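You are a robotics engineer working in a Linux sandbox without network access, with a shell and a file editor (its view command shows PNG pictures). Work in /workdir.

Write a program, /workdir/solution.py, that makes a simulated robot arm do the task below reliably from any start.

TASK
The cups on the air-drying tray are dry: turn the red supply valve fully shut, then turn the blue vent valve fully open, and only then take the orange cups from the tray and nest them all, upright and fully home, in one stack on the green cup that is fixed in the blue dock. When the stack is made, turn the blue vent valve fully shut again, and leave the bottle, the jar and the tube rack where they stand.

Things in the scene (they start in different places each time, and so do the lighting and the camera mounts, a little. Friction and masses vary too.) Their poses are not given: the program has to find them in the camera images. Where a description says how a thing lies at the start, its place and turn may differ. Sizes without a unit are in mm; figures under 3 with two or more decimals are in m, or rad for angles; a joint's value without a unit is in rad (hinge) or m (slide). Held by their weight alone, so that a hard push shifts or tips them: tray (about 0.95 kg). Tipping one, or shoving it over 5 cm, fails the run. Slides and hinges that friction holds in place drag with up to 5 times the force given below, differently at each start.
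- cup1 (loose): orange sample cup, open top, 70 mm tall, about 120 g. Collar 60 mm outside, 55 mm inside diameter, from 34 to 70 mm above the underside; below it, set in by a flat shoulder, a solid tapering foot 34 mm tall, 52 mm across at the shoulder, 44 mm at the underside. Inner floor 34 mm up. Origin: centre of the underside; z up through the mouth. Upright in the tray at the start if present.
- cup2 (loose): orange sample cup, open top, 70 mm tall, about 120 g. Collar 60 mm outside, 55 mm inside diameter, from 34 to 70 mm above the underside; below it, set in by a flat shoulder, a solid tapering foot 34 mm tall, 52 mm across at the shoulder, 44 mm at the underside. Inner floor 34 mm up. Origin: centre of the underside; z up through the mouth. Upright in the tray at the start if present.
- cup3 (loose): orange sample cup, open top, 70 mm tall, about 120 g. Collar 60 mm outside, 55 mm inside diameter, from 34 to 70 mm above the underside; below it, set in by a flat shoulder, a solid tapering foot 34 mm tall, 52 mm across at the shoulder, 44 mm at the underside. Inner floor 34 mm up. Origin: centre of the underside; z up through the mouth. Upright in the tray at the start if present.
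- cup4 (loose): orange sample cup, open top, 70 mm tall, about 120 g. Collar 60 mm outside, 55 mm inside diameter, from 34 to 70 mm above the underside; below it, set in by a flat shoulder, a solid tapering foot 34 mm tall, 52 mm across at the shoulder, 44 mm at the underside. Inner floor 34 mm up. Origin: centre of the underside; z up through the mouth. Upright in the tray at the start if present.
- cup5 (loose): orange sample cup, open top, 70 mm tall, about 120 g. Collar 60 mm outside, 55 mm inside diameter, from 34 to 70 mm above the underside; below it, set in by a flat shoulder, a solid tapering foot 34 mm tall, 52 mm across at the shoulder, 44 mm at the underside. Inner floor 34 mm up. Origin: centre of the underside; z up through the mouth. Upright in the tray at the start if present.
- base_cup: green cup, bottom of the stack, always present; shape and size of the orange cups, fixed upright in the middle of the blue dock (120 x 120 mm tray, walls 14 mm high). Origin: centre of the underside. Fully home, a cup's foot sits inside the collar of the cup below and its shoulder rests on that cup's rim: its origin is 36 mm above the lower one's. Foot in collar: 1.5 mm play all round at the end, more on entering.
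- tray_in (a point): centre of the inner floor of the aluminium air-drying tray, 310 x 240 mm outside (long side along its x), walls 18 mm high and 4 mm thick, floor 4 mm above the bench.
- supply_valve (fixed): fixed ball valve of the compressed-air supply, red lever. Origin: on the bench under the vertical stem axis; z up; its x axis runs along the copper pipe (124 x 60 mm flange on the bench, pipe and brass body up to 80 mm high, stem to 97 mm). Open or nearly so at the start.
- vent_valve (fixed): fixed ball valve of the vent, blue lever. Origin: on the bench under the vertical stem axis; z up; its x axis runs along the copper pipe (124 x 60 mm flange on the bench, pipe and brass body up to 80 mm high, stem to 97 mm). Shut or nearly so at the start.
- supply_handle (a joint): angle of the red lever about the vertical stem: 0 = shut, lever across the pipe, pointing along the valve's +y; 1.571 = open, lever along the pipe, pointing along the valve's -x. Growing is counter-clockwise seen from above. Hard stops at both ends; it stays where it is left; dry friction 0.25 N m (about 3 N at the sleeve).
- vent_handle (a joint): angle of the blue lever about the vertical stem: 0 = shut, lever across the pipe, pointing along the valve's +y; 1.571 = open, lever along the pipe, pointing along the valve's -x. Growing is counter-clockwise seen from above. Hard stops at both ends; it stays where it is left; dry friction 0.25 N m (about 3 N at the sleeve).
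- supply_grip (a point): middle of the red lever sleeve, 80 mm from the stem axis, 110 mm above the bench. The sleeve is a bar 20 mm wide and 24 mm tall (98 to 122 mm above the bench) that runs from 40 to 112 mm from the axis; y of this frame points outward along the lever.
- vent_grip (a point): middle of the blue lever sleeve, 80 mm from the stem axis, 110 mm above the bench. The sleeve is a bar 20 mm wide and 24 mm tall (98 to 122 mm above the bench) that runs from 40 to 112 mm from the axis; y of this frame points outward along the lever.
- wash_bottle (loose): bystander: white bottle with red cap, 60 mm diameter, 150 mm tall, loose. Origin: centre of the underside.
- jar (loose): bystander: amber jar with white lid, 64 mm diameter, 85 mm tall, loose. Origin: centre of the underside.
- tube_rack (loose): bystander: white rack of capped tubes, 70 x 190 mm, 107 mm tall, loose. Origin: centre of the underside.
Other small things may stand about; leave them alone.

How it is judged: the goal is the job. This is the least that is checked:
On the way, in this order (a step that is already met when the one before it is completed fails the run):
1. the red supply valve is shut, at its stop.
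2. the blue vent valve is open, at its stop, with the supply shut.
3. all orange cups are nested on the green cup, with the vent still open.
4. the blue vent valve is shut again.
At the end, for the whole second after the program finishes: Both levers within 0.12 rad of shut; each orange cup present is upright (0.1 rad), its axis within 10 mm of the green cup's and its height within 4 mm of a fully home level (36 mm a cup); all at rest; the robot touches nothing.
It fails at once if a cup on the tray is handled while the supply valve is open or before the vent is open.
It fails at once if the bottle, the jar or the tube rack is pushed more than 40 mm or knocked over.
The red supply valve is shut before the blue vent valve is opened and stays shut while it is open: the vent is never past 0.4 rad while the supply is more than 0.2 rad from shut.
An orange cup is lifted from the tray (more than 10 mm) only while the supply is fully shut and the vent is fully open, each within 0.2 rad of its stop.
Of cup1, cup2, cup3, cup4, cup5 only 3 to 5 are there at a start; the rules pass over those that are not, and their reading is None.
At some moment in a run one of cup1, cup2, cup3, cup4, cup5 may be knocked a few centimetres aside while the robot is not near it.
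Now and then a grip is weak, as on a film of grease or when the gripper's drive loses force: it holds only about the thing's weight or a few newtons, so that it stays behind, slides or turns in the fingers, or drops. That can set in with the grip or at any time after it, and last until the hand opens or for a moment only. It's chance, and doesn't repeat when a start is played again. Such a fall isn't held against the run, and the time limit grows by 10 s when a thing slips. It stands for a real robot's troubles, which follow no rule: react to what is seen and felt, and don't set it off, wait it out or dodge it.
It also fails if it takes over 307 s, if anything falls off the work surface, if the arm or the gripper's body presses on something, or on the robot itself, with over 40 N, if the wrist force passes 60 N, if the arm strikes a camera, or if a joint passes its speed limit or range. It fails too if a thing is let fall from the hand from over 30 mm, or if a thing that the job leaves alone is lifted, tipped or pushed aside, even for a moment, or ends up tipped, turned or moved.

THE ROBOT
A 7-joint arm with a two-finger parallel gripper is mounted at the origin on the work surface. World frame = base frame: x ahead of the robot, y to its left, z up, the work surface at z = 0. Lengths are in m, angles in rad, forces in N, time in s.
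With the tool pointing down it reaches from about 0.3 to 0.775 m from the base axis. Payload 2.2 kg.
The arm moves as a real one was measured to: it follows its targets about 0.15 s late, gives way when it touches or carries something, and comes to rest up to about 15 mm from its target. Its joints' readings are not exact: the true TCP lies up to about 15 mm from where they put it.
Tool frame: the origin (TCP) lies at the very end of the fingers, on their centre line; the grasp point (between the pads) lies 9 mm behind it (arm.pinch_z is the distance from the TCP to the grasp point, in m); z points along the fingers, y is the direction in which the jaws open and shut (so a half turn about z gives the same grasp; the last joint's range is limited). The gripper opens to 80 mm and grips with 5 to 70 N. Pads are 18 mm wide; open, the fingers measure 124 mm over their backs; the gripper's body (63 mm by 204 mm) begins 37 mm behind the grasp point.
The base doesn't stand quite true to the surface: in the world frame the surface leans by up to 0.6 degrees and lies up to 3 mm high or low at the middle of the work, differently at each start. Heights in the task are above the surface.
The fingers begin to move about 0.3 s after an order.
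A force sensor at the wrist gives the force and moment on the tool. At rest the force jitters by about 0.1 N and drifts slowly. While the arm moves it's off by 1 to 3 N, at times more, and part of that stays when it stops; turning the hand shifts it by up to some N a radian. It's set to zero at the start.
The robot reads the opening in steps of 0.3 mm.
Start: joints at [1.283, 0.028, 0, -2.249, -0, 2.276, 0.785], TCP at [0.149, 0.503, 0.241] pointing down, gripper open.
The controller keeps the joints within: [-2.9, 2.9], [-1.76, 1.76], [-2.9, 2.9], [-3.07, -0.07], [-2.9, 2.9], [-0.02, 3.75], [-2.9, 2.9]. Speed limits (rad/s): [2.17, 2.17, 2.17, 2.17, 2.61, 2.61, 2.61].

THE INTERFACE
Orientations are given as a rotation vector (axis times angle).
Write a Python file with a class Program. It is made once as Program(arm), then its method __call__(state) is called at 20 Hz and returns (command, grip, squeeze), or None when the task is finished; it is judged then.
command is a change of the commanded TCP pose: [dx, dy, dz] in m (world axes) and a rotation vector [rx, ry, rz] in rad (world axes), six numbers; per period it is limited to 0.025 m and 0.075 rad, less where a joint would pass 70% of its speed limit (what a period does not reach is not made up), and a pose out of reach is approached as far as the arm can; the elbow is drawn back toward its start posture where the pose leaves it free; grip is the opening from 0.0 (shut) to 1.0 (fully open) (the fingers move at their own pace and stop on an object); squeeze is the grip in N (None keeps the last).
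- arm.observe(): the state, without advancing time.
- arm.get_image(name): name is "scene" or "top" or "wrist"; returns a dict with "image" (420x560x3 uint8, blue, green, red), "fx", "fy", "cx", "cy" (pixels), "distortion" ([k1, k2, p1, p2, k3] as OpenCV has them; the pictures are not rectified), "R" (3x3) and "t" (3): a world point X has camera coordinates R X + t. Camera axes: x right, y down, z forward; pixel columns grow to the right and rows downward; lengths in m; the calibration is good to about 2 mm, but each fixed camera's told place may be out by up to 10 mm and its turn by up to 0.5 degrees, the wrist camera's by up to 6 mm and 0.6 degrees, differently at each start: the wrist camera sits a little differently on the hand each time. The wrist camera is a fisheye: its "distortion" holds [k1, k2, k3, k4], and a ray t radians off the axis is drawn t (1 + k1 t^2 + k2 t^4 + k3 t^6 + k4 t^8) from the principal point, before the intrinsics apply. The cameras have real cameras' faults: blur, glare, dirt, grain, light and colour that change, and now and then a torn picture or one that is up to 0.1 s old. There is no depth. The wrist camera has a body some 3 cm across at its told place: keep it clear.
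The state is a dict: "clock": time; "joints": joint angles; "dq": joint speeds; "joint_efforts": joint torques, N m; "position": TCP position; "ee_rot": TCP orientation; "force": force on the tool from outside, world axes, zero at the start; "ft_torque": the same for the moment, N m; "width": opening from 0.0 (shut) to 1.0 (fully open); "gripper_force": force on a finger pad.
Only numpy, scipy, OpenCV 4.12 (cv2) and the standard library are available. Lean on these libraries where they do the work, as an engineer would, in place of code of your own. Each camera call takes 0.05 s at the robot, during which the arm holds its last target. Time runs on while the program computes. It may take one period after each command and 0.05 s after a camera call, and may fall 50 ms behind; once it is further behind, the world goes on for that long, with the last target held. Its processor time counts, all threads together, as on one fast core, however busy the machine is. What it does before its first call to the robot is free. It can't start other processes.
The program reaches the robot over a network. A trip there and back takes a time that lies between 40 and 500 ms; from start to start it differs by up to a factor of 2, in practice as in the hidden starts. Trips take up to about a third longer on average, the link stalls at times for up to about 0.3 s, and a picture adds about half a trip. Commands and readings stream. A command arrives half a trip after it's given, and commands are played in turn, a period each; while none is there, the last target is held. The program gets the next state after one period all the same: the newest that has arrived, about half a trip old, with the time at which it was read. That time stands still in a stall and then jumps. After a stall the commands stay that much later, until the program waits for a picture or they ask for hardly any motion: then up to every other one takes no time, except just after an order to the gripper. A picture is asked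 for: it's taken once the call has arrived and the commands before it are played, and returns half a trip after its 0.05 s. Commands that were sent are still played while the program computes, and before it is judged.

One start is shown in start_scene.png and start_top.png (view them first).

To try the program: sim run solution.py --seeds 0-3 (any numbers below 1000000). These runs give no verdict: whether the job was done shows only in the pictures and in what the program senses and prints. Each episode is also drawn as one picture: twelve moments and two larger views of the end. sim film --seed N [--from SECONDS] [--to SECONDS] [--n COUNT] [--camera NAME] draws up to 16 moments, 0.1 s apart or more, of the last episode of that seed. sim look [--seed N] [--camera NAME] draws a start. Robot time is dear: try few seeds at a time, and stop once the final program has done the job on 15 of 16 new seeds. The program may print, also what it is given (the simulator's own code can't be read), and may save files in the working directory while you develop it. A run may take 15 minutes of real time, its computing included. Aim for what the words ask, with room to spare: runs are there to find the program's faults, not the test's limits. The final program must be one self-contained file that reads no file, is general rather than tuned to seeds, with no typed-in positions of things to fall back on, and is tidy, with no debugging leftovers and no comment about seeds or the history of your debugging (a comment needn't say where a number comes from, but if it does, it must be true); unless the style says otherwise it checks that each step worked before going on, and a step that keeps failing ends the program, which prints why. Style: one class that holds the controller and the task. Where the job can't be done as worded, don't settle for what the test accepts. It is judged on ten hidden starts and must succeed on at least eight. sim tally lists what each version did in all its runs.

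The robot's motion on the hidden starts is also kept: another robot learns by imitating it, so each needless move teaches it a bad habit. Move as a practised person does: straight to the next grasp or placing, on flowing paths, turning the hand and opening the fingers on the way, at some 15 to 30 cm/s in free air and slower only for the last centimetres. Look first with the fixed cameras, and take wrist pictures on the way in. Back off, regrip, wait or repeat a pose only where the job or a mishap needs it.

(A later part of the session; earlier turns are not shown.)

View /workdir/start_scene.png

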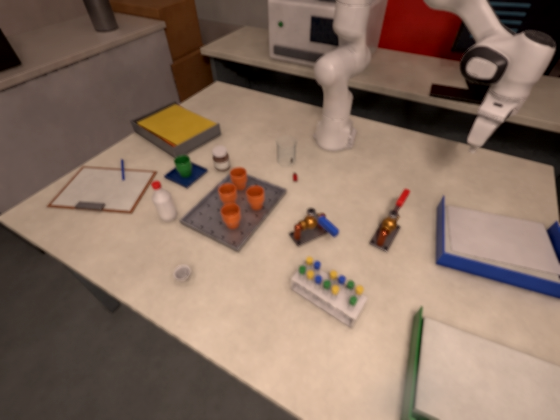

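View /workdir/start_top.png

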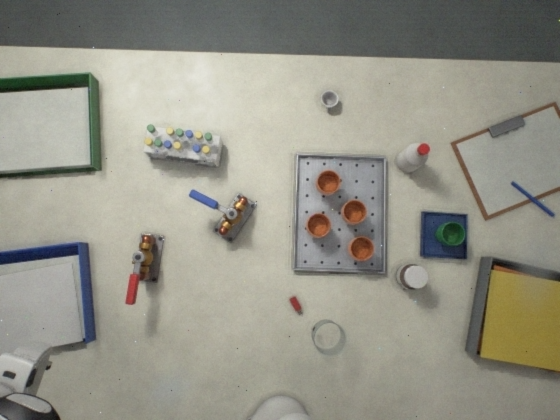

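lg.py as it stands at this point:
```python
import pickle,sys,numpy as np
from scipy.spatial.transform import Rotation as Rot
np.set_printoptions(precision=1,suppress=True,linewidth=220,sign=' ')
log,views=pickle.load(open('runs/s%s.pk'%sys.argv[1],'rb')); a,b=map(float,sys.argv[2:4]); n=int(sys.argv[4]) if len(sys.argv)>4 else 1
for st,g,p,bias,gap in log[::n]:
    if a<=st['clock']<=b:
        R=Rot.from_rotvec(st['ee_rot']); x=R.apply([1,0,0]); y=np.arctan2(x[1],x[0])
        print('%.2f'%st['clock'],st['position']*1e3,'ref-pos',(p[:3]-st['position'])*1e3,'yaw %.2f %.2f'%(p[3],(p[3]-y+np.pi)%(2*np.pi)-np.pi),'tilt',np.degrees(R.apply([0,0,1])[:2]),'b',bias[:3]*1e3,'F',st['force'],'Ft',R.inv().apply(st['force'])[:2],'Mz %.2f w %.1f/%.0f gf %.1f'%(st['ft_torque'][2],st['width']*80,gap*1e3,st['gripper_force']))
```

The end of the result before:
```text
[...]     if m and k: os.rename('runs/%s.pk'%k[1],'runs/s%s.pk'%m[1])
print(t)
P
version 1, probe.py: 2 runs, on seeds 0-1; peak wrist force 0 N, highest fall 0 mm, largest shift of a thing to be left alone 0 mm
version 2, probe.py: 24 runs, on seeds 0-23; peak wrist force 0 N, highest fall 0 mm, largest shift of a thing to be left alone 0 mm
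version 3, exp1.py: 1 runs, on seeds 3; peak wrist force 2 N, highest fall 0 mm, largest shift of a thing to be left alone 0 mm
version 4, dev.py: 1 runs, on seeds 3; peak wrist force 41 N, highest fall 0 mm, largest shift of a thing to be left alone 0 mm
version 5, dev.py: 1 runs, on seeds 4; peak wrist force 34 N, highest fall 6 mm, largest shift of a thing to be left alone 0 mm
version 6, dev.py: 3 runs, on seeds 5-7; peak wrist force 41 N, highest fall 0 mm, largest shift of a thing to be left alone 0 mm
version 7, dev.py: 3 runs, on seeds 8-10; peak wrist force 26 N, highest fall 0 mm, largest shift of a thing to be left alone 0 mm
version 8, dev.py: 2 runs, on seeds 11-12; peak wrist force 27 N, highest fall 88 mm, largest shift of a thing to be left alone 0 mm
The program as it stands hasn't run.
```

```bash
cd /workdir && cat lg.py; python3 lg.py 12 9.5 14 ; cat last.txt | grep -v "enter off"
```

```bash
cd /workdir && cat t2.py t3.py t4.py vw.py ov.py; ls d0 | head -30; sim --help
```

```text
import pickle,sys,numpy as np
from scipy.spatial.transform import Rotation as Rot
np.set_printoptions(precision=1,suppress=True,linewidth=220,sign=' ')
log,views=pickle.load(open('runs/s%s.pk'%sys.argv[1],'rb')); a,b=map(float,sys.argv[2:4]); n=int(sys.argv[4]) if len(sys.argv)>4 else 1
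for st,g,p,bias,gap in log[::n]:
    if a<=st['clock']<=b:
        R=Rot.from_rotvec(st['ee_rot']); x=R.apply([1,0,0]); y=np.arctan2(x[1],x[0])
        print('%.2f'%st['clock'],st['position']*1e3,'ref-pos',(p[:3]-st['position'])*1e3,'yaw %.2f %.2f'%(p[3],(p[3]-y+np.pi)%(2*np.pi)-np.pi),'tilt',np.degrees(R.apply([0,0,1])[:2]),'b',bias[:3]*1e3,'F',st['force'],'Ft',R.inv().apply(st['force'])[:2],'Mz %.2f w %.1f/%.0f gf %.1f'%(st['ft_torque'][2],st['width']*80,gap*1e3,st['gripper_force']))
9.52 [ 326.5  354.1  174.8] ref-pos [  0.9   0.5 -12.5] yaw 1.93 -0.01 tilt [ 0.2  0.4] b [ 0.9 -0.7 -0.1] F [ 0.5 -0.  -0.9] Ft [-0.2  0.4] Mz -0.00 w 48.0/48 gf 0.0
9.57 [ 327.1  354.1  170. ] ref-pos [ -1.   -1.3 -11. ] yaw 1.93 -0.00 tilt [ 0.2  0.4] b [ 1.  -0.6 -0.1] F [ 0.4 -0.  -1.2] Ft [-0.2  0.3] Mz 0.00 w 48.0/48 gf 0.0
9.62 [ 327.5  354.3  167.1] ref-pos [ -2.7  -3.4 -11.5] yaw 1.94 0.00 tilt [ 0.2  0.3] b [ 1.  -0.5 -0.1] F [ 0.4 -0.  -1. ] Ft [-0.2  0.3] Mz -0.00 w 48.0/48 gf 0.0
9.67 [ 327.7  354.6  166.2] ref-pos [ -4.4  -5.5 -14.6] yaw 1.94 0.01 tilt [ 0.2  0.3] b [ 1.  -0.5 -0. ] F [ 0.2  0.1 -0.3] Ft [ 0.1  0.2] Mz 0.00 w 48.0/48 gf 0.0
9.72 [ 327.9  354.7  166.2] ref-pos [ -5.3  -6.9 -18.8] yaw 1.94 0.01 tilt [ 0.2  0.4] b [ 1.1 -0.4 -0. ] F [ 0.   0.1  0.4] Ft [ 0.  0.] Mz -0.00 w 48.0/48 gf 0.0
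9.77 [ 327.9  354.7  166. ] ref-pos [ -5.6  -7.3 -23. ] yaw 1.94 0.01 tilt [ 0.3  0.4] b [ 1.1 -0.4 -0. ] F [ 0.2  0.3  0.6] Ft [ 0.3  0.3] Mz 0.01 w 48.0/48 gf 0.0
9.82 [ 327.3  354.1  164.9] ref-pos [ -5.   -6.6 -26.9] yaw 1.94 0.01 tilt [ 0.2  0.4] b [ 1.1 -0.4 -0. ] F [ 0.2  0.5  0.8] Ft [ 0.4  0.3] Mz 0.02 w 48.0/48 gf 0.0
9.87 [ 326.3  352.8  162.6] ref-pos [ -4.   -5.3 -29.6] yaw 1.94 0.00 tilt [ 0.2  0.4] b [ 1.1 -0.4 -0. ] F [ 0.2  0.4  0.9] Ft [ 0.3  0.3] Mz 0.00 w 48.0/48 gf 0.0
9.92 [ 325.   351.   159.4] ref-pos [ -2.7  -3.5 -31.4] yaw 1.94 -0.00 tilt [ 0.2  0.3] b [ 1.1 -0.4 -0. ] F [-0.5 -0.2  0.5] Ft [ 0.  -0.5] Mz -0.00 w 48.0/48 gf 0.0
9.97 [ 323.6  349.   155.4] ref-pos [ -1.3  -1.5 -32.4] yaw 1.94 -0.00 tilt [ 0.1  0.3] b [ 1.1 -0.4 -0.1] F [ 0.  -0.2  0.4] Ft [-0.2 -0. ] Mz 0.01 w 48.0/48 gf 0.0
10.02 [ 322.6  347.3  151. ] ref-pos [ -0.3   0.2 -33. ] yaw 1.94 -0.01 tilt [ 0.1  0.2] b [ 1.1 -0.4 -0.1] F [-0.8 -0.6  0.8] Ft [-0.2 -0.9] Mz -0.01 w 48.0/48 gf 0.0
10.07 [ 322.   346.2  146.4] ref-pos [  0.3   1.3 -32.9] yaw 1.94 -0.01 tilt [ 0.1  0.2] b [ 1.1 -0.3 -0.1] F [-0.5 -1.   0.2] Ft [-0.7 -0.9] Mz 0.00 w 48.0/48 gf 0.0
10.12 [ 321.9  345.7  141.6] ref-pos [  0.4   1.8 -31.6] yaw 1.94 -0.01 tilt [ 0.1  0.2] b [ 1.1 -0.3 -0.1] F [ 0.  -0.5 -0. ] Ft [-0.4 -0.1] Mz -0.01 w 48.0/0 gf 0.0
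10.17 [ 322.1  345.6  136.6] ref-pos [  0.2   1.9 -29.1] yaw 1.94 -0.01 tilt [ 0.1  0.2] b [ 1.1 -0.2 -0.1] F [-0.1 -0.2 -0.1] Ft [-0.2 -0.2] Mz -0.00 w 48.0/0 gf 0.0
10.22 [ 322.3  345.7  131.3] ref-pos [  0.    1.8 -25.4] yaw 1.94 -0.01 tilt [ 0.1  0.1] b [ 1.1 -0.1 -0.1] F [ 0.1 -0.2 -0.3] Ft [-0.2 -0. ] Mz 0.00 w 48.0/0 gf 0.0
10.27 [ 322.4  345.8  125.9] ref-pos [ -0.1   1.7 -20.6] yaw 1.94 -0.01 tilt [ 0.1  0.1] b [ 1.1 -0.1 -0.1] F [ 0.1 -0.   0.2] Ft [-0.1  0.1] Mz -0.00 w 48.0/0 gf 0.0
10.32 [ 322.3  345.8  120.6] ref-pos [ -0.    1.6 -15.2] yaw 1.94 -0.01 tilt [ 0.1  0.1] b [ 1.1 -0.  -0.1] F [ 0.9 -0.2 -0.2] Ft [-0.5  0.7] Mz -0.01 w 48.0/0 gf 0.0
10.37 [ 322.2  345.8  115.5] ref-pos [  0.1   1.7 -10.1] yaw 1.94 -0.01 tilt [ 0.  0.] b [ 1.1  0.1 -0.1] F [-0.3 -0.  -0.2] Ft [ 0.1 -0.3] Mz -0.01 w 48.0/0 gf 0.0
10.42 [ 322.1  345.7  111. ] ref-pos [ 0.2  1.7 -5.6] yaw 1.94 -0.01 tilt [ 0.  0.] b [ 1.1  0.1 -0.1] F [-0.3  0.1 -0.2] Ft [ 0.2 -0.2] Mz -0.01 w 48.0/0 gf 0.0
10.47 [ 321.9  345.6  107.4] ref-pos [ 0.4  1.8 -2. ] yaw 1.94 -0.00 tilt [ 0. -0.] b [ 1.1  0.2 -0.1] F [ 0.1  0.3 -0.4] Ft [ 0.2  0.2] Mz -0.00 w 48.0/0 gf 0.0
10.52 [ 321.8  345.6  104.9] ref-pos [ 0.5  1.9  0.4] yaw 1.94 -0.01 tilt [ 0. -0.] b [ 1.2  0.3 -0.1] F [-0.4  0.  -0.6] Ft [ 0.2 -0.4] Mz -0.01 w 48.0/0 gf 0.0
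10.57 [ 321.8  345.6  103.7] ref-pos [ 0.5  1.9  1.7] yaw 1.94 -0.01 tilt [ 0.  -0.1] b [ 1.2  0.4 -0. ] F [ 0.1 -0.  -0.5] Ft [-0.   0.1] Mz 0.01 w 46.4/0 gf 0.0
10.62 [ 321.8  345.7  103.5] ref-pos [ 0.5  1.8  1.9] yaw 1.94 -0.01 tilt [ 0. -0.] b [ 1.2  0.5  0.1] F [-0.3 -0.2 -0. ] Ft [-0.1 -0.4] Mz -0.01 w 42.6/0 gf 0.0
10.67 [ 321.9  345.9  103.6] ref-pos [ 0.4  1.5  1.8] yaw 1.94 -0.01 tilt [ 0.1  0. ] b [ 1.2  0.6  0.2] F [-0.1 -0.1  0.2] Ft [-0.  -0.2] Mz -0.02 w 38.2/0 gf 0.0
10.72 [ 321.8  346.1  103.7] ref-pos [ 0.5  1.3  1.7] yaw 1.94 -0.01 tilt [ 0.1  0. ] b [ 1.2  0.7  0.3] F [-0.2 -0.2  0.3] Ft [-0.1 -0.3] Mz -0.01 w 33.1/0 gf 0.0
10.77 [ 321.8  346.3  103.7] ref-pos [ 0.5  1.2  1.7] yaw 1.94 -0.01 tilt [ 0.1  0. ] b [ 1.3  0.7  0.3] F [-0.2 -0.2  0.2] Ft [-0.1 -0.2] Mz -0.00 w 28.3/0 gf 0.0
10.82 [ 321.8  346.5  103.8] ref-pos [ 0.5  1.   1.6] yaw 1.94 -0.01 tilt [ 0.1  0.1] b [ 1.3  0.8  0.4] F [11.3  1.4 -7.7] Ft [-2.9 10.9] Mz 0.04 w 23.2/0 gf 6.1
10.87 [ 323.7  347.3  104. ] ref-pos [-2.2 -0.2  1.4] yaw 1.95 0.01 tilt [ 0.4  0.3] b [ 1.3  0.8  0.4] F [-6.2  0.1  5. ] Ft [ 2.4 -5.7] Mz 0.23 w 19.7/0 gf 30.0
10.92 [ 323.6  347.3  104. ] ref-pos [-3.7 -1.   1.4] yaw 1.97 0.03 tilt [ 0.4  0.3] b [ 1.3  0.8  0.4] F [-1.9 -3.2  2.9] Ft [-2.3 -2.9] Mz 0.29 w 19.7/0 gf 30.0
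10.97 [ 323.6  347.4  104. ] ref-pos [-5.9 -2.5  1.2] yaw 2.00 0.05 tilt [ 0.4  0.3] b [ 1.3  0.8  0.4] F [-0.8 -3.9  3.1] Ft [-3.3 -2.1] Mz 0.29 w 19.7/0 gf 30.0
11.02 [ 323.6  347.3  104. ] ref-pos [-8.8 -4.5  1. ] yaw 2.04 0.09 tilt [ 0.4  0.3] b [ 1.3  0.8  0.4] F [-0.9 -3.9  3.1] Ft [-3.2 -2.3] Mz 0.31 w 19.7/0 gf 30.0
11.07 [ 323.6  347.3  104. ] ref-pos [-12.3  -7.1   0.8] yaw 2.09 0.14 tilt [ 0.4  0.3] b [ 1.3  0.8  0.4] F [-1.  -3.6  3. ] Ft [-3.  -2.3] Mz 0.27 w 19.7/0 gf 30.0
11.12 [ 323.6  347.4  104. ] ref-pos [-15.5 -10.    0.4] yaw 2.14 0.19 tilt [ 0.4  0.3] b [ 1.3  0.8  0.4] F [ 0.5 -3.1  0.8] Ft [-3.  -0.7] Mz 0.03 w 19.7/0 gf 29.9
11.17 [ 323.5  347.3  104. ] ref-pos [-18.5 -12.9  -0.2] yaw 2.19 0.23 tilt [ 0.4  0.3] b [ 1.3  0.8  0.4] F [ 3.2 -0.4 -3.7] Ft [-1.6  2.8] Mz -0.52 w 19.7/0 gf 29.9
11.22 [ 323.4  347.1  104. ] ref-pos [-21.3 -15.9  -0.9] yaw 2.24 0.27 tilt [ 0.4  0.3] b [ 1.3  0.8  0.4] F [ 2.8  0.6 -2.8] Ft [-0.6  2.8] Mz -0.84 w 19.7/0 gf 30.2
11.27 [ 322.1  346.5  104. ] ref-pos [-22.9 -18.4  -1.8] yaw 2.29 0.30 tilt [ 0.3  0.3] b [ 1.3  0.8  0.4] F [ 2.   0.9 -2.4] Ft [-0.   2.2] Mz -0.95 w 19.7/0 gf 30.4
11.32 [ 319.6  345.3  103.9] ref-pos [-23.1 -20.4  -2.8] yaw 2.34 0.31 tilt [ 0.3  0.3] b [ 1.3  0.8  0.4] F [ 2.1  1.5 -3. ] Ft [ 0.4  2.6] Mz -0.92 w 19.7/0 gf 30.4
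11.37 [ 316.4  343.7  103.9] ref-pos [-22.5 -22.   -4. ] yaw 2.39 0.32 tilt [ 0.2  0.4] b [ 1.3  0.8  0.4] F [ 2.2  2.5 -3.6] Ft [ 1.1  3.1] Mz -0.80 w 19.7/0 gf 30.3
11.42 [ 312.9  341.7  103.8] ref-pos [-21.6 -23.3  -5.1] yaw 2.44 0.33 tilt [ 0.2  0.5] b [ 1.3  0.8  0.4] F [ 2.7  3.3 -3.5] Ft [ 1.4  3.9] Mz -0.75 w 19.7/0 gf 30.2
11.47 [ 309.5  339.5  103.7] ref-pos [-20.5 -24.5  -6.2] yaw 2.49 0.33 tilt [ 0.3  0.5] b [ 1.3  0.8  0.4] F [ 2.3  3.2 -2.3] Ft [ 1.4  3.7] Mz -0.71 w 19.7/0 gf 30.1
11.52 [ 306.2  337.1  103.6] ref-pos [-19.3 -25.6  -7.3] yaw 2.54 0.33 tilt [ 0.3  0.5] b [ 1.3  0.8  0.4] F [ 2.9  3.5 -0.7] Ft [ 1.   4.4] Mz -0.68 w 19.7/0 gf 30.1
11.57 [ 303.   334.6  103.5] ref-pos [-18.2 -26.7  -8.2] yaw 2.59 0.33 tilt [ 0.3  0.6] b [ 1.3  0.8  0.4] F [ 2.6  3.9  0.2] Ft [ 1.3  4.5] Mz -0.66 w 19.7/0 gf 30.2
11.62 [ 300.1  332.1  103.4] ref-pos [-17.  -27.8  -9. ] yaw 2.64 0.33 tilt [ 0.3  0.6] b [ 1.3  0.8  0.4] F [ 1.9  4.3  2. ] Ft [ 1.9  4.3] Mz -0.68 w 19.7/0 gf 30.3
11.67 [ 297.3  329.3  103.3] ref-pos [-15.8 -28.8  -9.6] yaw 2.69 0.33 tilt [ 0.3  0.7] b [ 1.3  0.8  0.4] F [ 1.9  4.8  2.9] Ft [ 2.   4.8] Mz -0.68 w 19.7/0 gf 30.3
11.72 [ 294.6  326.5  103.2] ref-pos [-14.5 -29.8 -10. ] yaw 2.74 0.33 tilt [ 0.3  0.7] b [ 1.3  0.8  0.4] F [ 1.1  5.5  4. ] Ft [ 2.9  4.9] Mz -0.69 w 19.7/0 gf 30.4
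11.77 [ 292.1  323.5  103.1] ref-pos [-13.2 -30.6 -10.3] yaw 2.79 0.33 tilt [ 0.3  0.7] b [ 1.3  0.8  0.4] F [ 0.4  5.2  4.2] Ft [ 2.9  4.4] Mz -0.69 w 19.7/0 gf 30.5
11.82 [ 289.7  320.5  103. ] ref-pos [-11.8 -31.4 -10.4] yaw 2.84 0.33 tilt [ 0.3  0.8] b [ 1.3  0.8  0.4] F [ 0.1  5.   5.4] Ft [ 2.9  4.2] Mz -0.69 w 20.0/0 gf 30.5
11.87 [ 287.4  317.2  102.9] ref-pos [-10.4 -32.1 -10.4] yaw 2.89 0.33 tilt [ 0.4  0.8] b [ 1.3  0.8  0.4] F [ 0.   5.5  5.7] Ft [ 3.   4.7] Mz -0.71 w 20.0/0 gf 30.6
11.92 [ 285.2  313.9  102.9] ref-pos [ -8.9 -32.7 -10.3] yaw 2.94 0.33 tilt [ 0.4  0.8] b [ 1.3  0.8  0.4] F [-0.   5.8  7.7] Ft [ 2.9  5.1] Mz -0.73 w 20.0/0 gf 30.7
11.97 [ 283.2  310.3  102.8] ref-pos [ -7.3 -33.1 -10.1] yaw 2.99 0.33 tilt [ 0.4  0.8] b [ 1.3  0.8  0.4] F [-0.5  5.4  7.9] Ft [ 2.9  4.7] Mz -0.69 w 20.0/0 gf 30.7
12.02 [ 281.4  306.6  102.8] ref-pos [ -5.7 -33.3  -9.7] yaw 3.04 0.33 tilt [ 0.4  0.8] b [ 1.3  0.8  0.4] F [-0.7  4.8  8.7] Ft [ 2.6  4.2] Mz -0.68 w 20.0/0 gf 30.7
12.07 [ 279.7  302.9  102.7] ref-pos [ -4.  -33.6  -9.2] yaw 3.09 0.32 tilt [ 0.4  0.8] b [ 1.3  0.8  0.4] F [-1.1  5.5  9.6] Ft [ 3.   4.8] Mz -0.69 w 20.0/0 gf 30.7
12.12 [ 278.3  299.1  102.7] ref-pos [ -2.4 -33.7  -8.6] yaw 3.14 0.32 tilt [ 0.4  0.8] b [ 1.3  0.8  0.4] F [-1.9  6.1  9.3] Ft [ 3.7  5.3] Mz -0.67 w 20.0/0 gf 30.7
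12.17 [ 277.   295.1  102.7] ref-pos [ -0.7 -33.7  -8. ] yaw 3.19 0.32 tilt [ 0.4  0.8] b [ 1.3  0.8  0.4] F [-2.6  6.2  8.9] Ft [ 4.2  5.4] Mz -0.63 w 20.0/0 gf 30.6
12.22 [ 276.   291.   102.7] ref-pos [  0.9 -33.5  -7.4] yaw 3.24 0.32 tilt [ 0.3  0.7] b [ 1.3  0.8  0.4] F [-4.3  6.4  8.3] Ft [ 5.6  5.4] Mz -0.61 w 20.0/0 gf 30.6
12.27 [ 275.1  286.9  102.6] ref-pos [  2.3 -33.2  -6.8] yaw 3.29 0.32 tilt [ 0.3  0.7] b [ 1.3  0.8  0.4] F [-5.2  7.1  9.5] Ft [ 6.3  6.2] Mz -0.56 w 20.0/0 gf 30.5
12.32 [ 274.4  282.7  102.6] ref-pos [  3.7 -32.9  -6.2] yaw 3.34 0.32 tilt [ 0.3  0.6] b [ 1.3  0.8  0.4] F [-5.3  7.2  8.4] Ft [ 6.1  6.6] Mz -0.51 w 20.0/0 gf 30.4
12.37 [ 274.   278.6  102.6] ref-pos [  5.  -32.5  -5.7] yaw 3.39 0.32 tilt [ 0.2  0.6] b [ 1.3  0.8  0.4] F [-4.4  6.7  6.9] Ft [ 4.9  6.5] Mz -0.51 w 20.0/0 gf 30.4
12.42 [ 273.8  274.4  102.6] ref-pos [  6.3 -32.1  -5.3] yaw 3.44 0.32 tilt [ 0.2  0.5] b [ 1.3  0.8  0.4] F [-5.9  7.5  6.2] Ft [ 6.   7.4] Mz -0.49 w 20.0/0 gf 30.4
12.47 [ 273.8  270.3  102.6] ref-pos [  7.5 -31.7  -5. ] yaw 3.49 0.32 tilt [ 0.1  0.5] b [ 1.3  0.8  0.4] F [-5.4  7.5  5.9] Ft [ 5.1  7.7] Mz -0.47 w 20.0/0 gf 30.3
12.52 [ 274.   266.1  102.6] ref-pos [  8.5 -30.7  -4.7] yaw 3.54 0.31 tilt [ 0.1  0.4] b [ 1.3  0.8  0.4] F [-5.3  7.7  5.2] Ft [ 4.6  8.1] Mz -0.45 w 20.0/0 gf 30.3
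12.57 [ 274.4  262.   102.7] ref-pos [  9.3 -29.2  -4.6] yaw 3.58 0.30 tilt [ 0.   0.3] b [ 1.3  0.8  0.4] F [-5.4  8.   4.6] Ft [ 4.3  8.6] Mz -0.46 w 19.7/0 gf 30.3
12.62 [ 275.   258.   102.7] ref-pos [  9.8 -27.3  -4.6] yaw 3.61 0.28 tilt [-0.1  0.3] b [ 1.3  0.8  0.4] F [-5.5  7.3  4.2] Ft [ 4.1  8.2] Mz -0.44 w 19.7/0 gf 30.3
12.67 [ 275.8  254.   102.7] ref-pos [ 10.  -24.9  -4.7] yaw 3.63 0.25 tilt [-0.1  0.3] b [ 1.3  0.8  0.4] F [-4.8  7.1  3.7] Ft [ 3.1  8. ] Mz -0.44 w 20.0/0 gf 30.3
12.72 [ 276.8  250.1  102.7] ref-pos [  9.8 -22.1  -4.8] yaw 3.65 0.22 tilt [-0.2  0.2] b [ 1.3  0.8  0.4] F [-5.6  7.3  2.7] Ft [ 3.4  8.6] Mz -0.43 w 20.0/0 gf 30.4
12.77 [ 277.8  247.   102.8] ref-pos [ 2.6 -6.  -1.1] yaw 3.44 -0.03 tilt [-0.2  0.3] b [ 1.3  0.8  0.4] F [-12.6  36.  -17.4] Ft [  0.2  38. ] Mz -0.59 w 20.0/48 gf 30.3
12.82 [ 278.1  247.4  102.7] ref-pos [ 0.3 -2.7  0.1] yaw 3.38 -0.13 tilt [ 0.   0.4] b [ 1.3  0.8  0.4] F [-9.3 19.3 -2.7] Ft [  1.7  21.3] Mz -0.86 w 20.7/48 gf 31.4
13.28 [ 280.5  245.3  102.5] ref-pos [-2.  -0.6  0.3] yaw 3.38 -0.21 tilt [ 0.3  0.6] b [ 1.3  0.8  0.4] F [-7.3  9.4  4.5] Ft [  2.4  11.7] Mz -0.06 w 28.3/48 gf 5.4
13.32 [ 281.5  243.3  102.4] ref-pos [-3.1  1.4  0.4] yaw 3.38 -0.21 tilt [ 0.2  0.6] b [ 1.3  0.8  0.4] F [-7.6  8.3  5.7] Ft [  3.1  10.8] Mz -0.01 w 32.8/48 gf 5.0
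13.38 [ 282.5  241.1  102.5] ref-pos [-4.1  3.5  2.3] yaw 3.38 -0.21 tilt [ 0.2  0.6] b [ 1.   1.   0.4] F [-5.2  7.1  2.6] Ft [ 1.5  8.7] Mz -0.05 w 37.5/48 gf 4.2
13.63 [ 282.8  241.9  103.3] ref-pos [-4.4  2.8  5.5] yaw 3.38 -0.08 tilt [ 0.3  0.7] b [ 0.8  1.1  0.4] F [-0.2  0.3 -0. ] Ft [ 0.1  0.4] Mz -0.04 w 48.0/48 gf 0.0
13.68 [ 281.7  244.4  103.8] ref-pos [-3.3  0.3 11. ] yaw 3.38 -0.06 tilt [ 0.3  0.7] b [ 0.7  1.1  0.4] F [-0.8  0.5  0.2] Ft [ 0.7  0.7] Mz -0.04 w 48.0/48 gf 0.0
13.73 [ 281.1  245.7  104. ] ref-pos [-2.7 -1.1 18.7] yaw 3.38 -0.05 tilt [ 0.3  0.7] b [ 0.6  1.1  0.4] F [-0.5  0.2  0.2] Ft [ 0.4  0.4] Mz -0.00 w 48.0/48 gf 0.0
13.78 [ 281.   246.   104.1] ref-pos [-2.5 -1.3 28.2] yaw 3.38 -0.04 tilt [ 0.3  0.7] b [ 0.5  1.   0.4] F [-0.  -0.   0.1] Ft [ 0. -0.] Mz 0.00 w 48.0/48 gf 0.0
13.83 [ 280.6  245.7  104.3] ref-pos [-2.5 -1.3 38.1] yaw 3.38 -0.02 tilt [ 0.2  0.5] b [ 0.4  1.   0.4] F [ 0.  -0.2 -0.3] Ft [ 0.1 -0.2] Mz -0.03 w 48.0/48 gf 0.0
13.88 [ 280.2  245.5  105.3] ref-pos [-2.9 -1.7 47.7] yaw 3.39 -0.01 tilt [-0.   0.4] b [ 0.3  1.   0.4] F [ 0.1 -0.3 -0. ] Ft [-0.  -0.3] Mz -0.01 w 48.0/48 gf 0.0
13.93 [ 280.1  245.5  107.8] ref-pos [-3.9 -2.6 56.3] yaw 3.40 0.01 tilt [-0.2  0.2] b [ 0.3  0.9  0.4] F [-0.1  0.4 -0.5] Ft [ 0.1  0.4] Mz 0.00 w 48.0/48 gf 0.0
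13.98 [ 280.1  245.8  112.2] ref-pos [-5.5 -4.  63.7] yaw 3.42 0.03 tilt [-0.4  0.2] b [ 0.3  0.9  0.4] F [-0.1  0.  -1.4] Ft [ 0.1  0. ] Mz -0.01 w 48.0/48 gf 0.0
seed 11: ran (45.91 s, 1.07 s of it while the program computed)
  peaks (forces smoothed over 0.04 s; joint_speed as a share of its limit): {'wrist_N': 20.22, 'joint_speed': 0.55}
  printed:
       0.7 s  3 cups on the tray
       3.6 s  lever fit [0.3659 0.3656 0.107  3.4422] [ 0.0205 -0.0004 -0.003 ] 0.98
       7.1 s  turned 1.39 drag 10.0 28.3 felt True r 0.086
       8.0 s  after: [-0.0034 -0.0043  0.0005] 2.013 hand 2.057 share 0.82
       8.0 s  supply valve shut: at its stop after 1.43 rad
       9.8 s  lever fit [0.5185 0.2446 0.1051 1.2347] [-0.006  -0.0076 -0.002 ] 0.94
      13.4 s  turned 1.46 drag 14.4 26.5 felt True r 0.078
      14.3 s  after: [0.0085 0.005  0.0031] 2.783 hand 2.693 share 1.00
      14.3 s  vent valve open: at its stop after 1.55 rad
      17.0 s  cup fit [ 0.4939 -0.1458  0.0781] [-0.0026  0.0022  0.0091] 0.96
      18.2 s  grip 0.0601 force 30.0
       FORCED DROP lift 18.2167
      19.6 s  the cup is out of the fingers
      22.4 s  cup fit [ 0.5101 -0.0515  0.0785] [ 0.0002 -0.0017  0.0003] 0.88
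      23.8 s  grip 0.0595 force 30.0
      26.1 s  held [ 0.0015  0.     -0.0235 -0.0005] -> [-0.0001 -0.0003 -0.0192  0.0121] 1.00
      26.1 s  stack fit [ 0.4544 -0.353   0.0763] [-0.0037 -0.0015 -0.0021] 0.86
      27.5 s  seat depth 0.0341 off [-0.0004  0.001   0.001 ] force [0.  0.  2.5]
      28.3 s  placed fit [-0.0011  0.0017  0.0004] 1.00
      28.3 s  cup 1 is nested
      30.2 s  cup fit [ 0.5335 -0.138   0.0773] [ 0.0034  0.0015 -0.0012] 0.85
      31.6 s  grip 0.0595 force 29.9
       FORCED DROP mid 32.55
      33.6 s  the cup is out of the fingers
      34.9 s  placed fit [-0.0102  0.0085 -0.0123] 0.47
      36.7 s  cup fit [ 0.5646 -0.2554  0.0725] [-0.0049 -0.0094 -0.0047] 0.35
      36.7 s  lying fit [ 0.5741 -0.2386  0.0392] [0.3  0.93 0.21] 1.00
      36.7 s  the cup lies on its side
      36.7 s  righting cost 0.65 [ 0.56895713 -0.25457239  0.02942719  1.25567788 -0.3       ] 1.1999999999999993
      40.0 s  grip 0.0595 force 29.9
      42.6 s  held [ 0.0135  0.     -0.0152  1.0666] -> [ 1.3800e-02 -1.0000e-04 -1.9700e-02  1.0638e+00] 0.92
      42.6 s  stack fit [ 0.4533 -0.3512  0.1127] [0. 0. 0.] 0.00
      42.9 s  held [ 1.3800e-02 -1.0000e-04 -1.9700e-02  1.0638e+00] -> [ 1.3800e-02 -1.0000e-04 -1.9600e-02  1.0623e+00] 0.93
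      42.9 s  stack fit [ 0.4533 -0.3512  0.1127] [0. 0. 0.] 0.00
      43.3 s  held [ 1.3800e-02 -1.0000e-04 -1.9600e-02  1.0623e+00] -> [ 1.3700e-02 -1.0000e-04 -1.9400e-02  1.0606e+00] 0.89
      43.3 s  stack fit [ 0.4533 -0.3512  0.1127] [0. 0. 0.] 0.00
      43.7 s  held [ 1.3700e-02 -1.0000e-04 -1.9400e-02  1.0606e+00] -> [ 1.3700e-02 -1.0000e-04 -1.9700e-02  1.0585e+00] 0.94
      43.7 s  stack fit [ 0.4533 -0.3512  0.1127] [0. 0. 0.] 0.00
      44.0 s  held [ 1.3700e-02 -1.0000e-04 -1.9700e-02  1.0585e+00] -> [ 1.350e-02 -2.000e-04 -1.920e-02  1.058e+00] 0.89
      44.0 s  stack fit [ 0.4533 -0.3512  0.1127] [0. 0. 0.] 0.00
      44.4 s  held [ 1.350e-02 -2.000e-04 -1.920e-02  1.058e+00] -> [ 1.3700e-02 -1.0000e-04 -1.9600e-02  1.0567e+00] 0.90
      44.4 s  stack fit [ 0.4533 -0.3512  0.1127] [0. 0. 0.] 0.00
      44.5 s  stopped: the cup does not go into the stack
    DUMP 9170892
seed 12: ran (70.36 s, 1.59 s of it while the program computed)
  peaks (forces smoothed over 0.04 s; joint_speed as a share of its limit): {'wrist_N': 27.32, 'joint_speed': 0.56}
  printed:
       0.7 s  5 cups on the tray
       3.8 s  lever fit [0.5165 0.3076 0.108  3.4954] [ 0.0111 -0.0064 -0.002 ] 1.00
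       7.2 s  turned 1.37 drag 8.2 31.1 felt True r 0.090
       8.0 s  after: [-0.0061 -0.0029  0.003 ] 2.076 hand 2.129 share 0.91
       8.0 s  supply valve shut: at its stop after 1.42 rad
       9.5 s  lever fit [0.3544 0.2656 0.1084 1.9447] [-0.0046 -0.0086  0.0004] 1.00
      12.8 s  turned 1.44 drag 19.4 47.9 felt False r 0.079
      13.6 s  after: [0.0032 0.0085 0.0016] 3.453 hand 3.380 share 1.00
      13.6 s  the vent lever stands after 1.51 rad, short of a quarter turn
      14.7 s  lever fit [0.3594 0.2698 0.1092 3.4345] [0.005  0.0042 0.0008] 0.98
      16.5 s  turned -0.02 drag 16.6 26.5 felt True r 0.089
      17.3 s  after: [-0.0016  0.0037  0.0004] 3.447 hand 3.411 share 1.00
      17.3 s  vent valve open: at its stop after 1.50 rad
      19.9 s  cup fit [ 0.5083 -0.0907  0.0786] [-0.0091  0.0001  0.0054] 0.65
      19.9 s  lying fit [ 0.5542 -0.0974  0.0332] [0.96 0.07 0.26] 0.43
      21.4 s  grip 0.0598 force 29.9
       FORCED DROP lift 21.45
      22.9 s  the cup is out of the fingers
      25.3 s  cup fit [ 0.5192 -0.0947  0.0808] [-0.0011 -0.004   0.0021] 0.88
      26.6 s  grip 0.0595 force 29.9
      28.8 s  held [ 0.0017  0.     -0.0233 -0.0039] -> [ 0.0012 -0.0003 -0.0218  0.0051] 0.76
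      28.8 s  stack fit [ 0.5443 -0.375   0.0814] [ 0.0011 -0.0003  0.0007] 0.65
      30.1 s  seat depth 0.0325 off [-0.0005  0.0016  0.001 ] force [-2.5  1.8  9.1]
      30.8 s  placed fit [-0.0003  0.0022  0.0021] 0.87
      30.8 s  cup 1 is nested
      33.3 s  cup fit [ 0.6093 -0.0352  0.0815] [ 0.0021 -0.0005  0.0008] 0.91
      34.6 s  grip 0.0595 force 30.0
       FORCED DROP mid 35.6
      36.5 s  the cup is out of the fingers
      39.3 s  cup fit [ 0.7159 -0.107   0.0838] [-0.0014  0.0002  0.0023] 0.91
      40.6 s  grip 0.0607 force 30.3
      43.1 s  held [-0.0002  0.     -0.0228 -0.0044] -> [-0.0008 -0.0003 -0.0223 -0.0027] 0.78
      43.1 s  stack fit [ 0.5397 -0.3726  0.1193] [-0.0043  0.0001 -0.0002] 0.73
      44.5 s  seat depth 0.0348 off [-0.0008 -0.0003  0.001 ] force [-2.4  1.2 11.6]
      45.3 s  placed fit [-0.0006 -0.0001 -0.0002] 0.92
      45.3 s  cup 2 is nested
      47.8 s  cup fit [0.5101 0.0087 0.0798] [ 0.0023  0.0037 -0.0041] 0.94
      49.2 s  grip 0.0607 force 30.2
       FORCED DROP over 51.5583
      51.9 s  held [ 0.0016  0.     -0.0233  0.0005] -> [ 0.0006 -0.0004 -0.0213  0.004 ] 0.73
      51.9 s  stack fit [ 0.5397 -0.3724  0.155 ] [-0.0037  0.0004 -0.0003] 0.67
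      52.6 s  seat depth 0.0070 off [-0.0009  0.001   0.001 ] force [-0.2  0.4  0.4]
      52.6 s  the cup is out of the fingers
      54.0 s  placed fit [0.0006 0.0026 0.0013] 0.79
      54.0 s  cup 3 is nested
      56.6 s  cup fit [ 0.7042 -0.0238  0.079 ] [-0.002  -0.0045 -0.0008] 0.93
      57.9 s  grip 0.0604 force 29.2
      58.5 s  the cup is out of the fingers
      58.8 s  cup fit [ 0.7033 -0.025   0.0905] [-0.0009 -0.0013  0.0115] 0.65
      58.8 s  lying fit [ 0.701  -0.0208  0.0673] [-0.6   0.64  0.48] 0.51
      61.6 s  grip 0.0595 force 30.0
       FORCED DROP near 63.8583
      64.4 s  held [ 0.0003  0.     -0.0233 -0.0024] -> [-0.0044 -0.0005 -0.0162 -0.1097] 0.74
      64.4 s  stack fit [ 0.5419 -0.3693  0.1925] [-0.0022  0.001  -0.0001] 0.81
      65.2 s  seat depth 0.0039 off [-0.0029  0.0005  0.001 ] force [-0.3  0.  -0.1]
      65.2 s  the cup is out of the fingers
      66.6 s  placed fit [-0.0029  0.004   0.0028] 0.63
      66.6 s  cup 4 is nested
      68.6 s  cup fit [ 0.6495 -0.2253  0.0947] [-0.0058  0.0038  0.0042] 0.43
      68.6 s  lying fit [ 0.6913 -0.2322  0.0491] [0.97 0.05 0.24] 1.00
      68.6 s  the cup lies on its side
      68.6 s  righting cost 5.78 [ 0.6746874  -0.23300713  0.03890549  0.05123718 -0.3       ] -4.440892098500626e-16
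      68.6 s  stopped: a cup lies where the hand cannot take it and stand it up
    DUMP 69089439
seed 11 drawn, picture: /workdir/pics/film_37_11.png
seed 12 drawn, picture: /workdir/pics/film_37_12.png
2 run
```

```text
from part1 import *
import pickle,time
np.set_printoptions(precision=3,suppress=True,linewidth=200)
out=[]
for s in range(24):
    d=pickle.load(open('d0/s%d.pk'%s,'rb')); t=time.time(); T,S=d['top'],d['scene']
    cups=find_cups(T,S,[]); t1=time.time()-t
    red=find_valves(T,S,'red',cups); blue=find_valves(T,S,'blue',cups)
    b=blue[0]; red=[r for r in red if flat(r[1]-b[1])>.1]; r=red[0]
    g=find_disc(T,S,'green',.06,.028); bo=find_disc(T,S,'red',.145,.014,cups+[r[1]+.076*unit(r[2])]); rack=find_rack(T,g)
    pr=pb=0
    print(s,len(cups),'%.1f %.1f'%(r[0]/red[1][0],b[0]/blue[1][0]),np.array([flat(r[1]-b[1]),t1,time.time()-t]),red[1][1:],r[1:], np.array(cups)[-1])
    o=cv2.convertScaleAbs(T['image'],alpha=150/np.median(T['image']))
    P=lambda p,z:tuple(project(T,at_height(p,z)).round().astype(int).tolist())
    for c in cups: cv2.circle(o,P(c,.06),4,(255,255,0),-1)
    cv2.circle(o,P(g,.06),4,(255,0,255),-1); cv2.circle(o,P(bo,.145),9,(0,0,0),1)
    for c in rack: cv2.circle(o,P(c,.105),2,(0,0,0),-1)
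    for v,p in ((r,pr),(b,pb)):
        cv2.line(o,P(v[1],.11),P(v[1]+.112*unit(v[2]),.11),(0,255,0)); cv2.line(o,P(v[1]-.07*unit(p),.06),P(v[1]+.07*unit(p),.06),(255,255,0))
    out.append(o[60:340,60:520])
cv2.imwrite('m.png',np.vstack([np.hstack(out[i:i+4]) for i in range(0,24,4)]))
from part1 import *
import pickle,time
np.set_printoptions(precision=0,suppress=True,linewidth=200)
def pts(st,a,r0=0,r1=.112): return np.array([st+r*unit(a)+w*unit(a+QUARTER) for r in np.linspace(r0,r1,20) for w in(-.01,.01)])
def fing(st,a,r): return np.array([st+(r+x)*unit(a)+w*unit(a+QUARTER) for x in(-.01,0,.01) for w in(-.025,-.018,.018,.025)])
def D(A,B): return np.linalg.norm(A[:,None]-B,axis=2).min()*1e3
for s in range(24):
    d=pickle.load(open('d0/s%d.pk'%s,'rb')); T,S=d['top'],d['scene']
    cups=find_cups(T,S,[])
    red=find_valves(T,S,'red',cups); blue=find_valves(T,S,'blue',cups)
    b=blue[0]; red=[r for r in red if flat(r[1]-b[1])>.1]; r=red[0]
    sw=np.linspace(0,1.53,30)
    R=pts(r[1],r[2]-1.53); B=pts(b[1],b[2]); rack=np.array(find_rack(T,find_disc(T,S,'green',.06,.028)))
    print(s,'lever-lever',np.array([min(D(pts(r[1],r[2]-a),B) for a in sw),min(D(pts(b[1],b[2]+a),R) for a in sw)]),
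      'fingers red',np.array([min(D(fing(r[1],r[2]-a,g),np.vstack([B,rack])) for a in sw) for g in(.06,.08,.1)]),'blue',np.array([min(D(fing(b[1],b[2]+a,g),np.vstack([R,rack])) for a in sw) for g in(.06,.08,.1)]))
from part1 import *
import pickle,time
out=[]
for s in (0,1,10,17,21,22):
    d=pickle.load(open('d0/s%d.pk'%s,'rb')); T,S=d['top'],d['scene']
    cups=find_cups(T,S,[])
    red=find_valves(T,S,'red',cups); blue=find_valves(T,S,'blue',cups)
    b=blue[0]; red=[r for r in red if flat(r[1]-b[1])>.1]; r=red[0]
    K=5; o=cv2.resize(cv2.convertScaleAbs(T['image'],alpha=170/np.median(T['image'])),None,fx=K,fy=K,interpolation=cv2.INTER_CUBIC)
    for st,a in((r[1],r[2]-1.53),(b[1],b[2]),(b[1],b[2]+1.53)):
        P=np.array([st+x*unit(a)+w*unit(a+QUARTER)+.105*UP for x,w in((0,-.01),(.112,-.01),(.112,.01),(0,.01))])
        cv2.polylines(o,[((project(T,P)+.5)*K).astype(np.int32)],True,(0,255,255))
    out.append(o[90*K:230*K,120*K:250*K])
cv2.imwrite('m.png',np.vstack([np.hstack(out[:3]),np.hstack(out[3:])]))
import pickle,sys,numpy as np,cv2
log,views=pickle.load(open('runs/s%s.pk'%sys.argv[1],'rb')); a,b=map(float,sys.argv[2:4]); cam=sys.argv[4] if len(sys.argv)>4 else 'wrist'
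I=[]
for n,c,v,i in views:
    if a<=c<=b and (n==cam or cam=='all'):
        o=v['image'].copy(); cv2.putText(o,'%.1f'%c,(5,25),0,.8,(0,0,255),2); I.append(o)
I=I[:16]; k=4 if len(I)>9 else 3
while len(I)%k: I.append(I[0]*0)
cv2.imwrite('m.png',np.vstack([np.hstack(I[i:i+k]) for i in range(0,len(I),k)]))
from part1 import *
import pickle,time
np.set_printoptions(precision=1,suppress=True,linewidth=200)
def getv(s,t):
    log,views=pickle.load(open('runs/s%s.pk'%s,'rb'))
    return dict(min([x for x in views if x[0]=='wrist'],key=lambda x:abs(x[1]-t))[2])
def draw(v,parts,hid=None):
    hid=v['hidden'] if hid is None else hid
    o=cv2.resize(v['image'],None,fx=2.5,fy=2.5)
    w,n,m=outline(v,parts,hid)
    for u in w@project(v,np.vstack(parts)): cv2.circle(o,(int(u[0]*2.5+1),int(u[1]*2.5+1)),1,(255,255,0),-1)
    return o[400:860,400:860]
def grid(out,k=4):
    while len(out)%k: out.append(out[0]*0)
    cv2.imwrite('m.png',np.vstack([np.hstack(out[i:i+k]) for i in range(0,len(out),k)]))
if __name__=='__main__':
    out=[]
    for t,g in ((16.7,[.522,-.199,.075]),(17,[.522,-.199,.075]),(24.2,[.652,-.191,.082]),(33.3,[.59,-.111,.083])):
        v=getv(4,t); t0=time.time(); q,sh=fit_shape(v,'cup',cup_shape,g,[.01,.01,.008],v['hidden']); print(q*1e3,sh,time.time()-t0); out.append(draw(v,cup_shape(q)))
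    rim=np.array([.5265,-.4245,.0845])
    for t,n in ((18.7,-1),(20.8,0),(26,-1),(28.2,1),(35,-1),(37.7,2),(44.3,-1),(47,3)):
        v=getv(4,t); p,R=v['hand']; sh_=lambda q:cup_shape(p+R.apply(q[:3]),R.apply([np.sin(q[3]),0,-np.cos(q[3])]))
        hid=v['hidden']
        if n>0: hid=hid|(silhouette(v,stack_shape(rim+n*NEST*UP,n),4)&(1-silhouette(v,sh_([0,0,-.021,0])[2:],8)))
        t0=time.time();q,sh=fit_shape(v,'cup',sh_,[0,0,-.021,0],[.003,.001,.004,.05],hid); print(t,q*1e3,round(sh,2),time.time()-t0); o=draw(v,sh_(q),hid)
        if n>=0:
            hid=v['hidden']|silhouette(v,sh_(q),3); r,sh=fit_shape(v,'stack',lambda r:stack_shape(r,n),rim+n*NEST*UP,[.01,.01,.003],hid,20); print('    stack',(r-n*NEST*UP)*1e3,sh); o=np.maximum(o,draw(v,stack_shape(r,n),hid))
        out.append(o)
    for t,n in ((22.3,1),(31,2),(39.8,3),(58.1,5)):
        v=getv(4,t); r,sh=fit_shape(v,'stack',lambda r:stack_shape(r,n),rim+n*NEST*UP,[.005,.005,.004],v['hidden']); print('after',(r-n*NEST*UP)*1e3,sh); out.append(draw(v,stack_shape(r,n)))
    grid(out)
s0.pk
s1.pk
s10.pk
s11.pk
s12.pk
s13.pk
s14.pk
s15.pk
s16.pk
s17.pk
s18.pk
s19.pk
s2.pk
s20.pk
s21.pk
s22.pk
s23.pk
s3.pk
s4.pk
s5.pk
s6.pk
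s7.pk
s8.pk
s9.pk
usage: sim [-h] {run,look,film,tally} ...

positional arguments:
  {run,look,film,tally}

options:
  -h, --help            show this help message and exit
```

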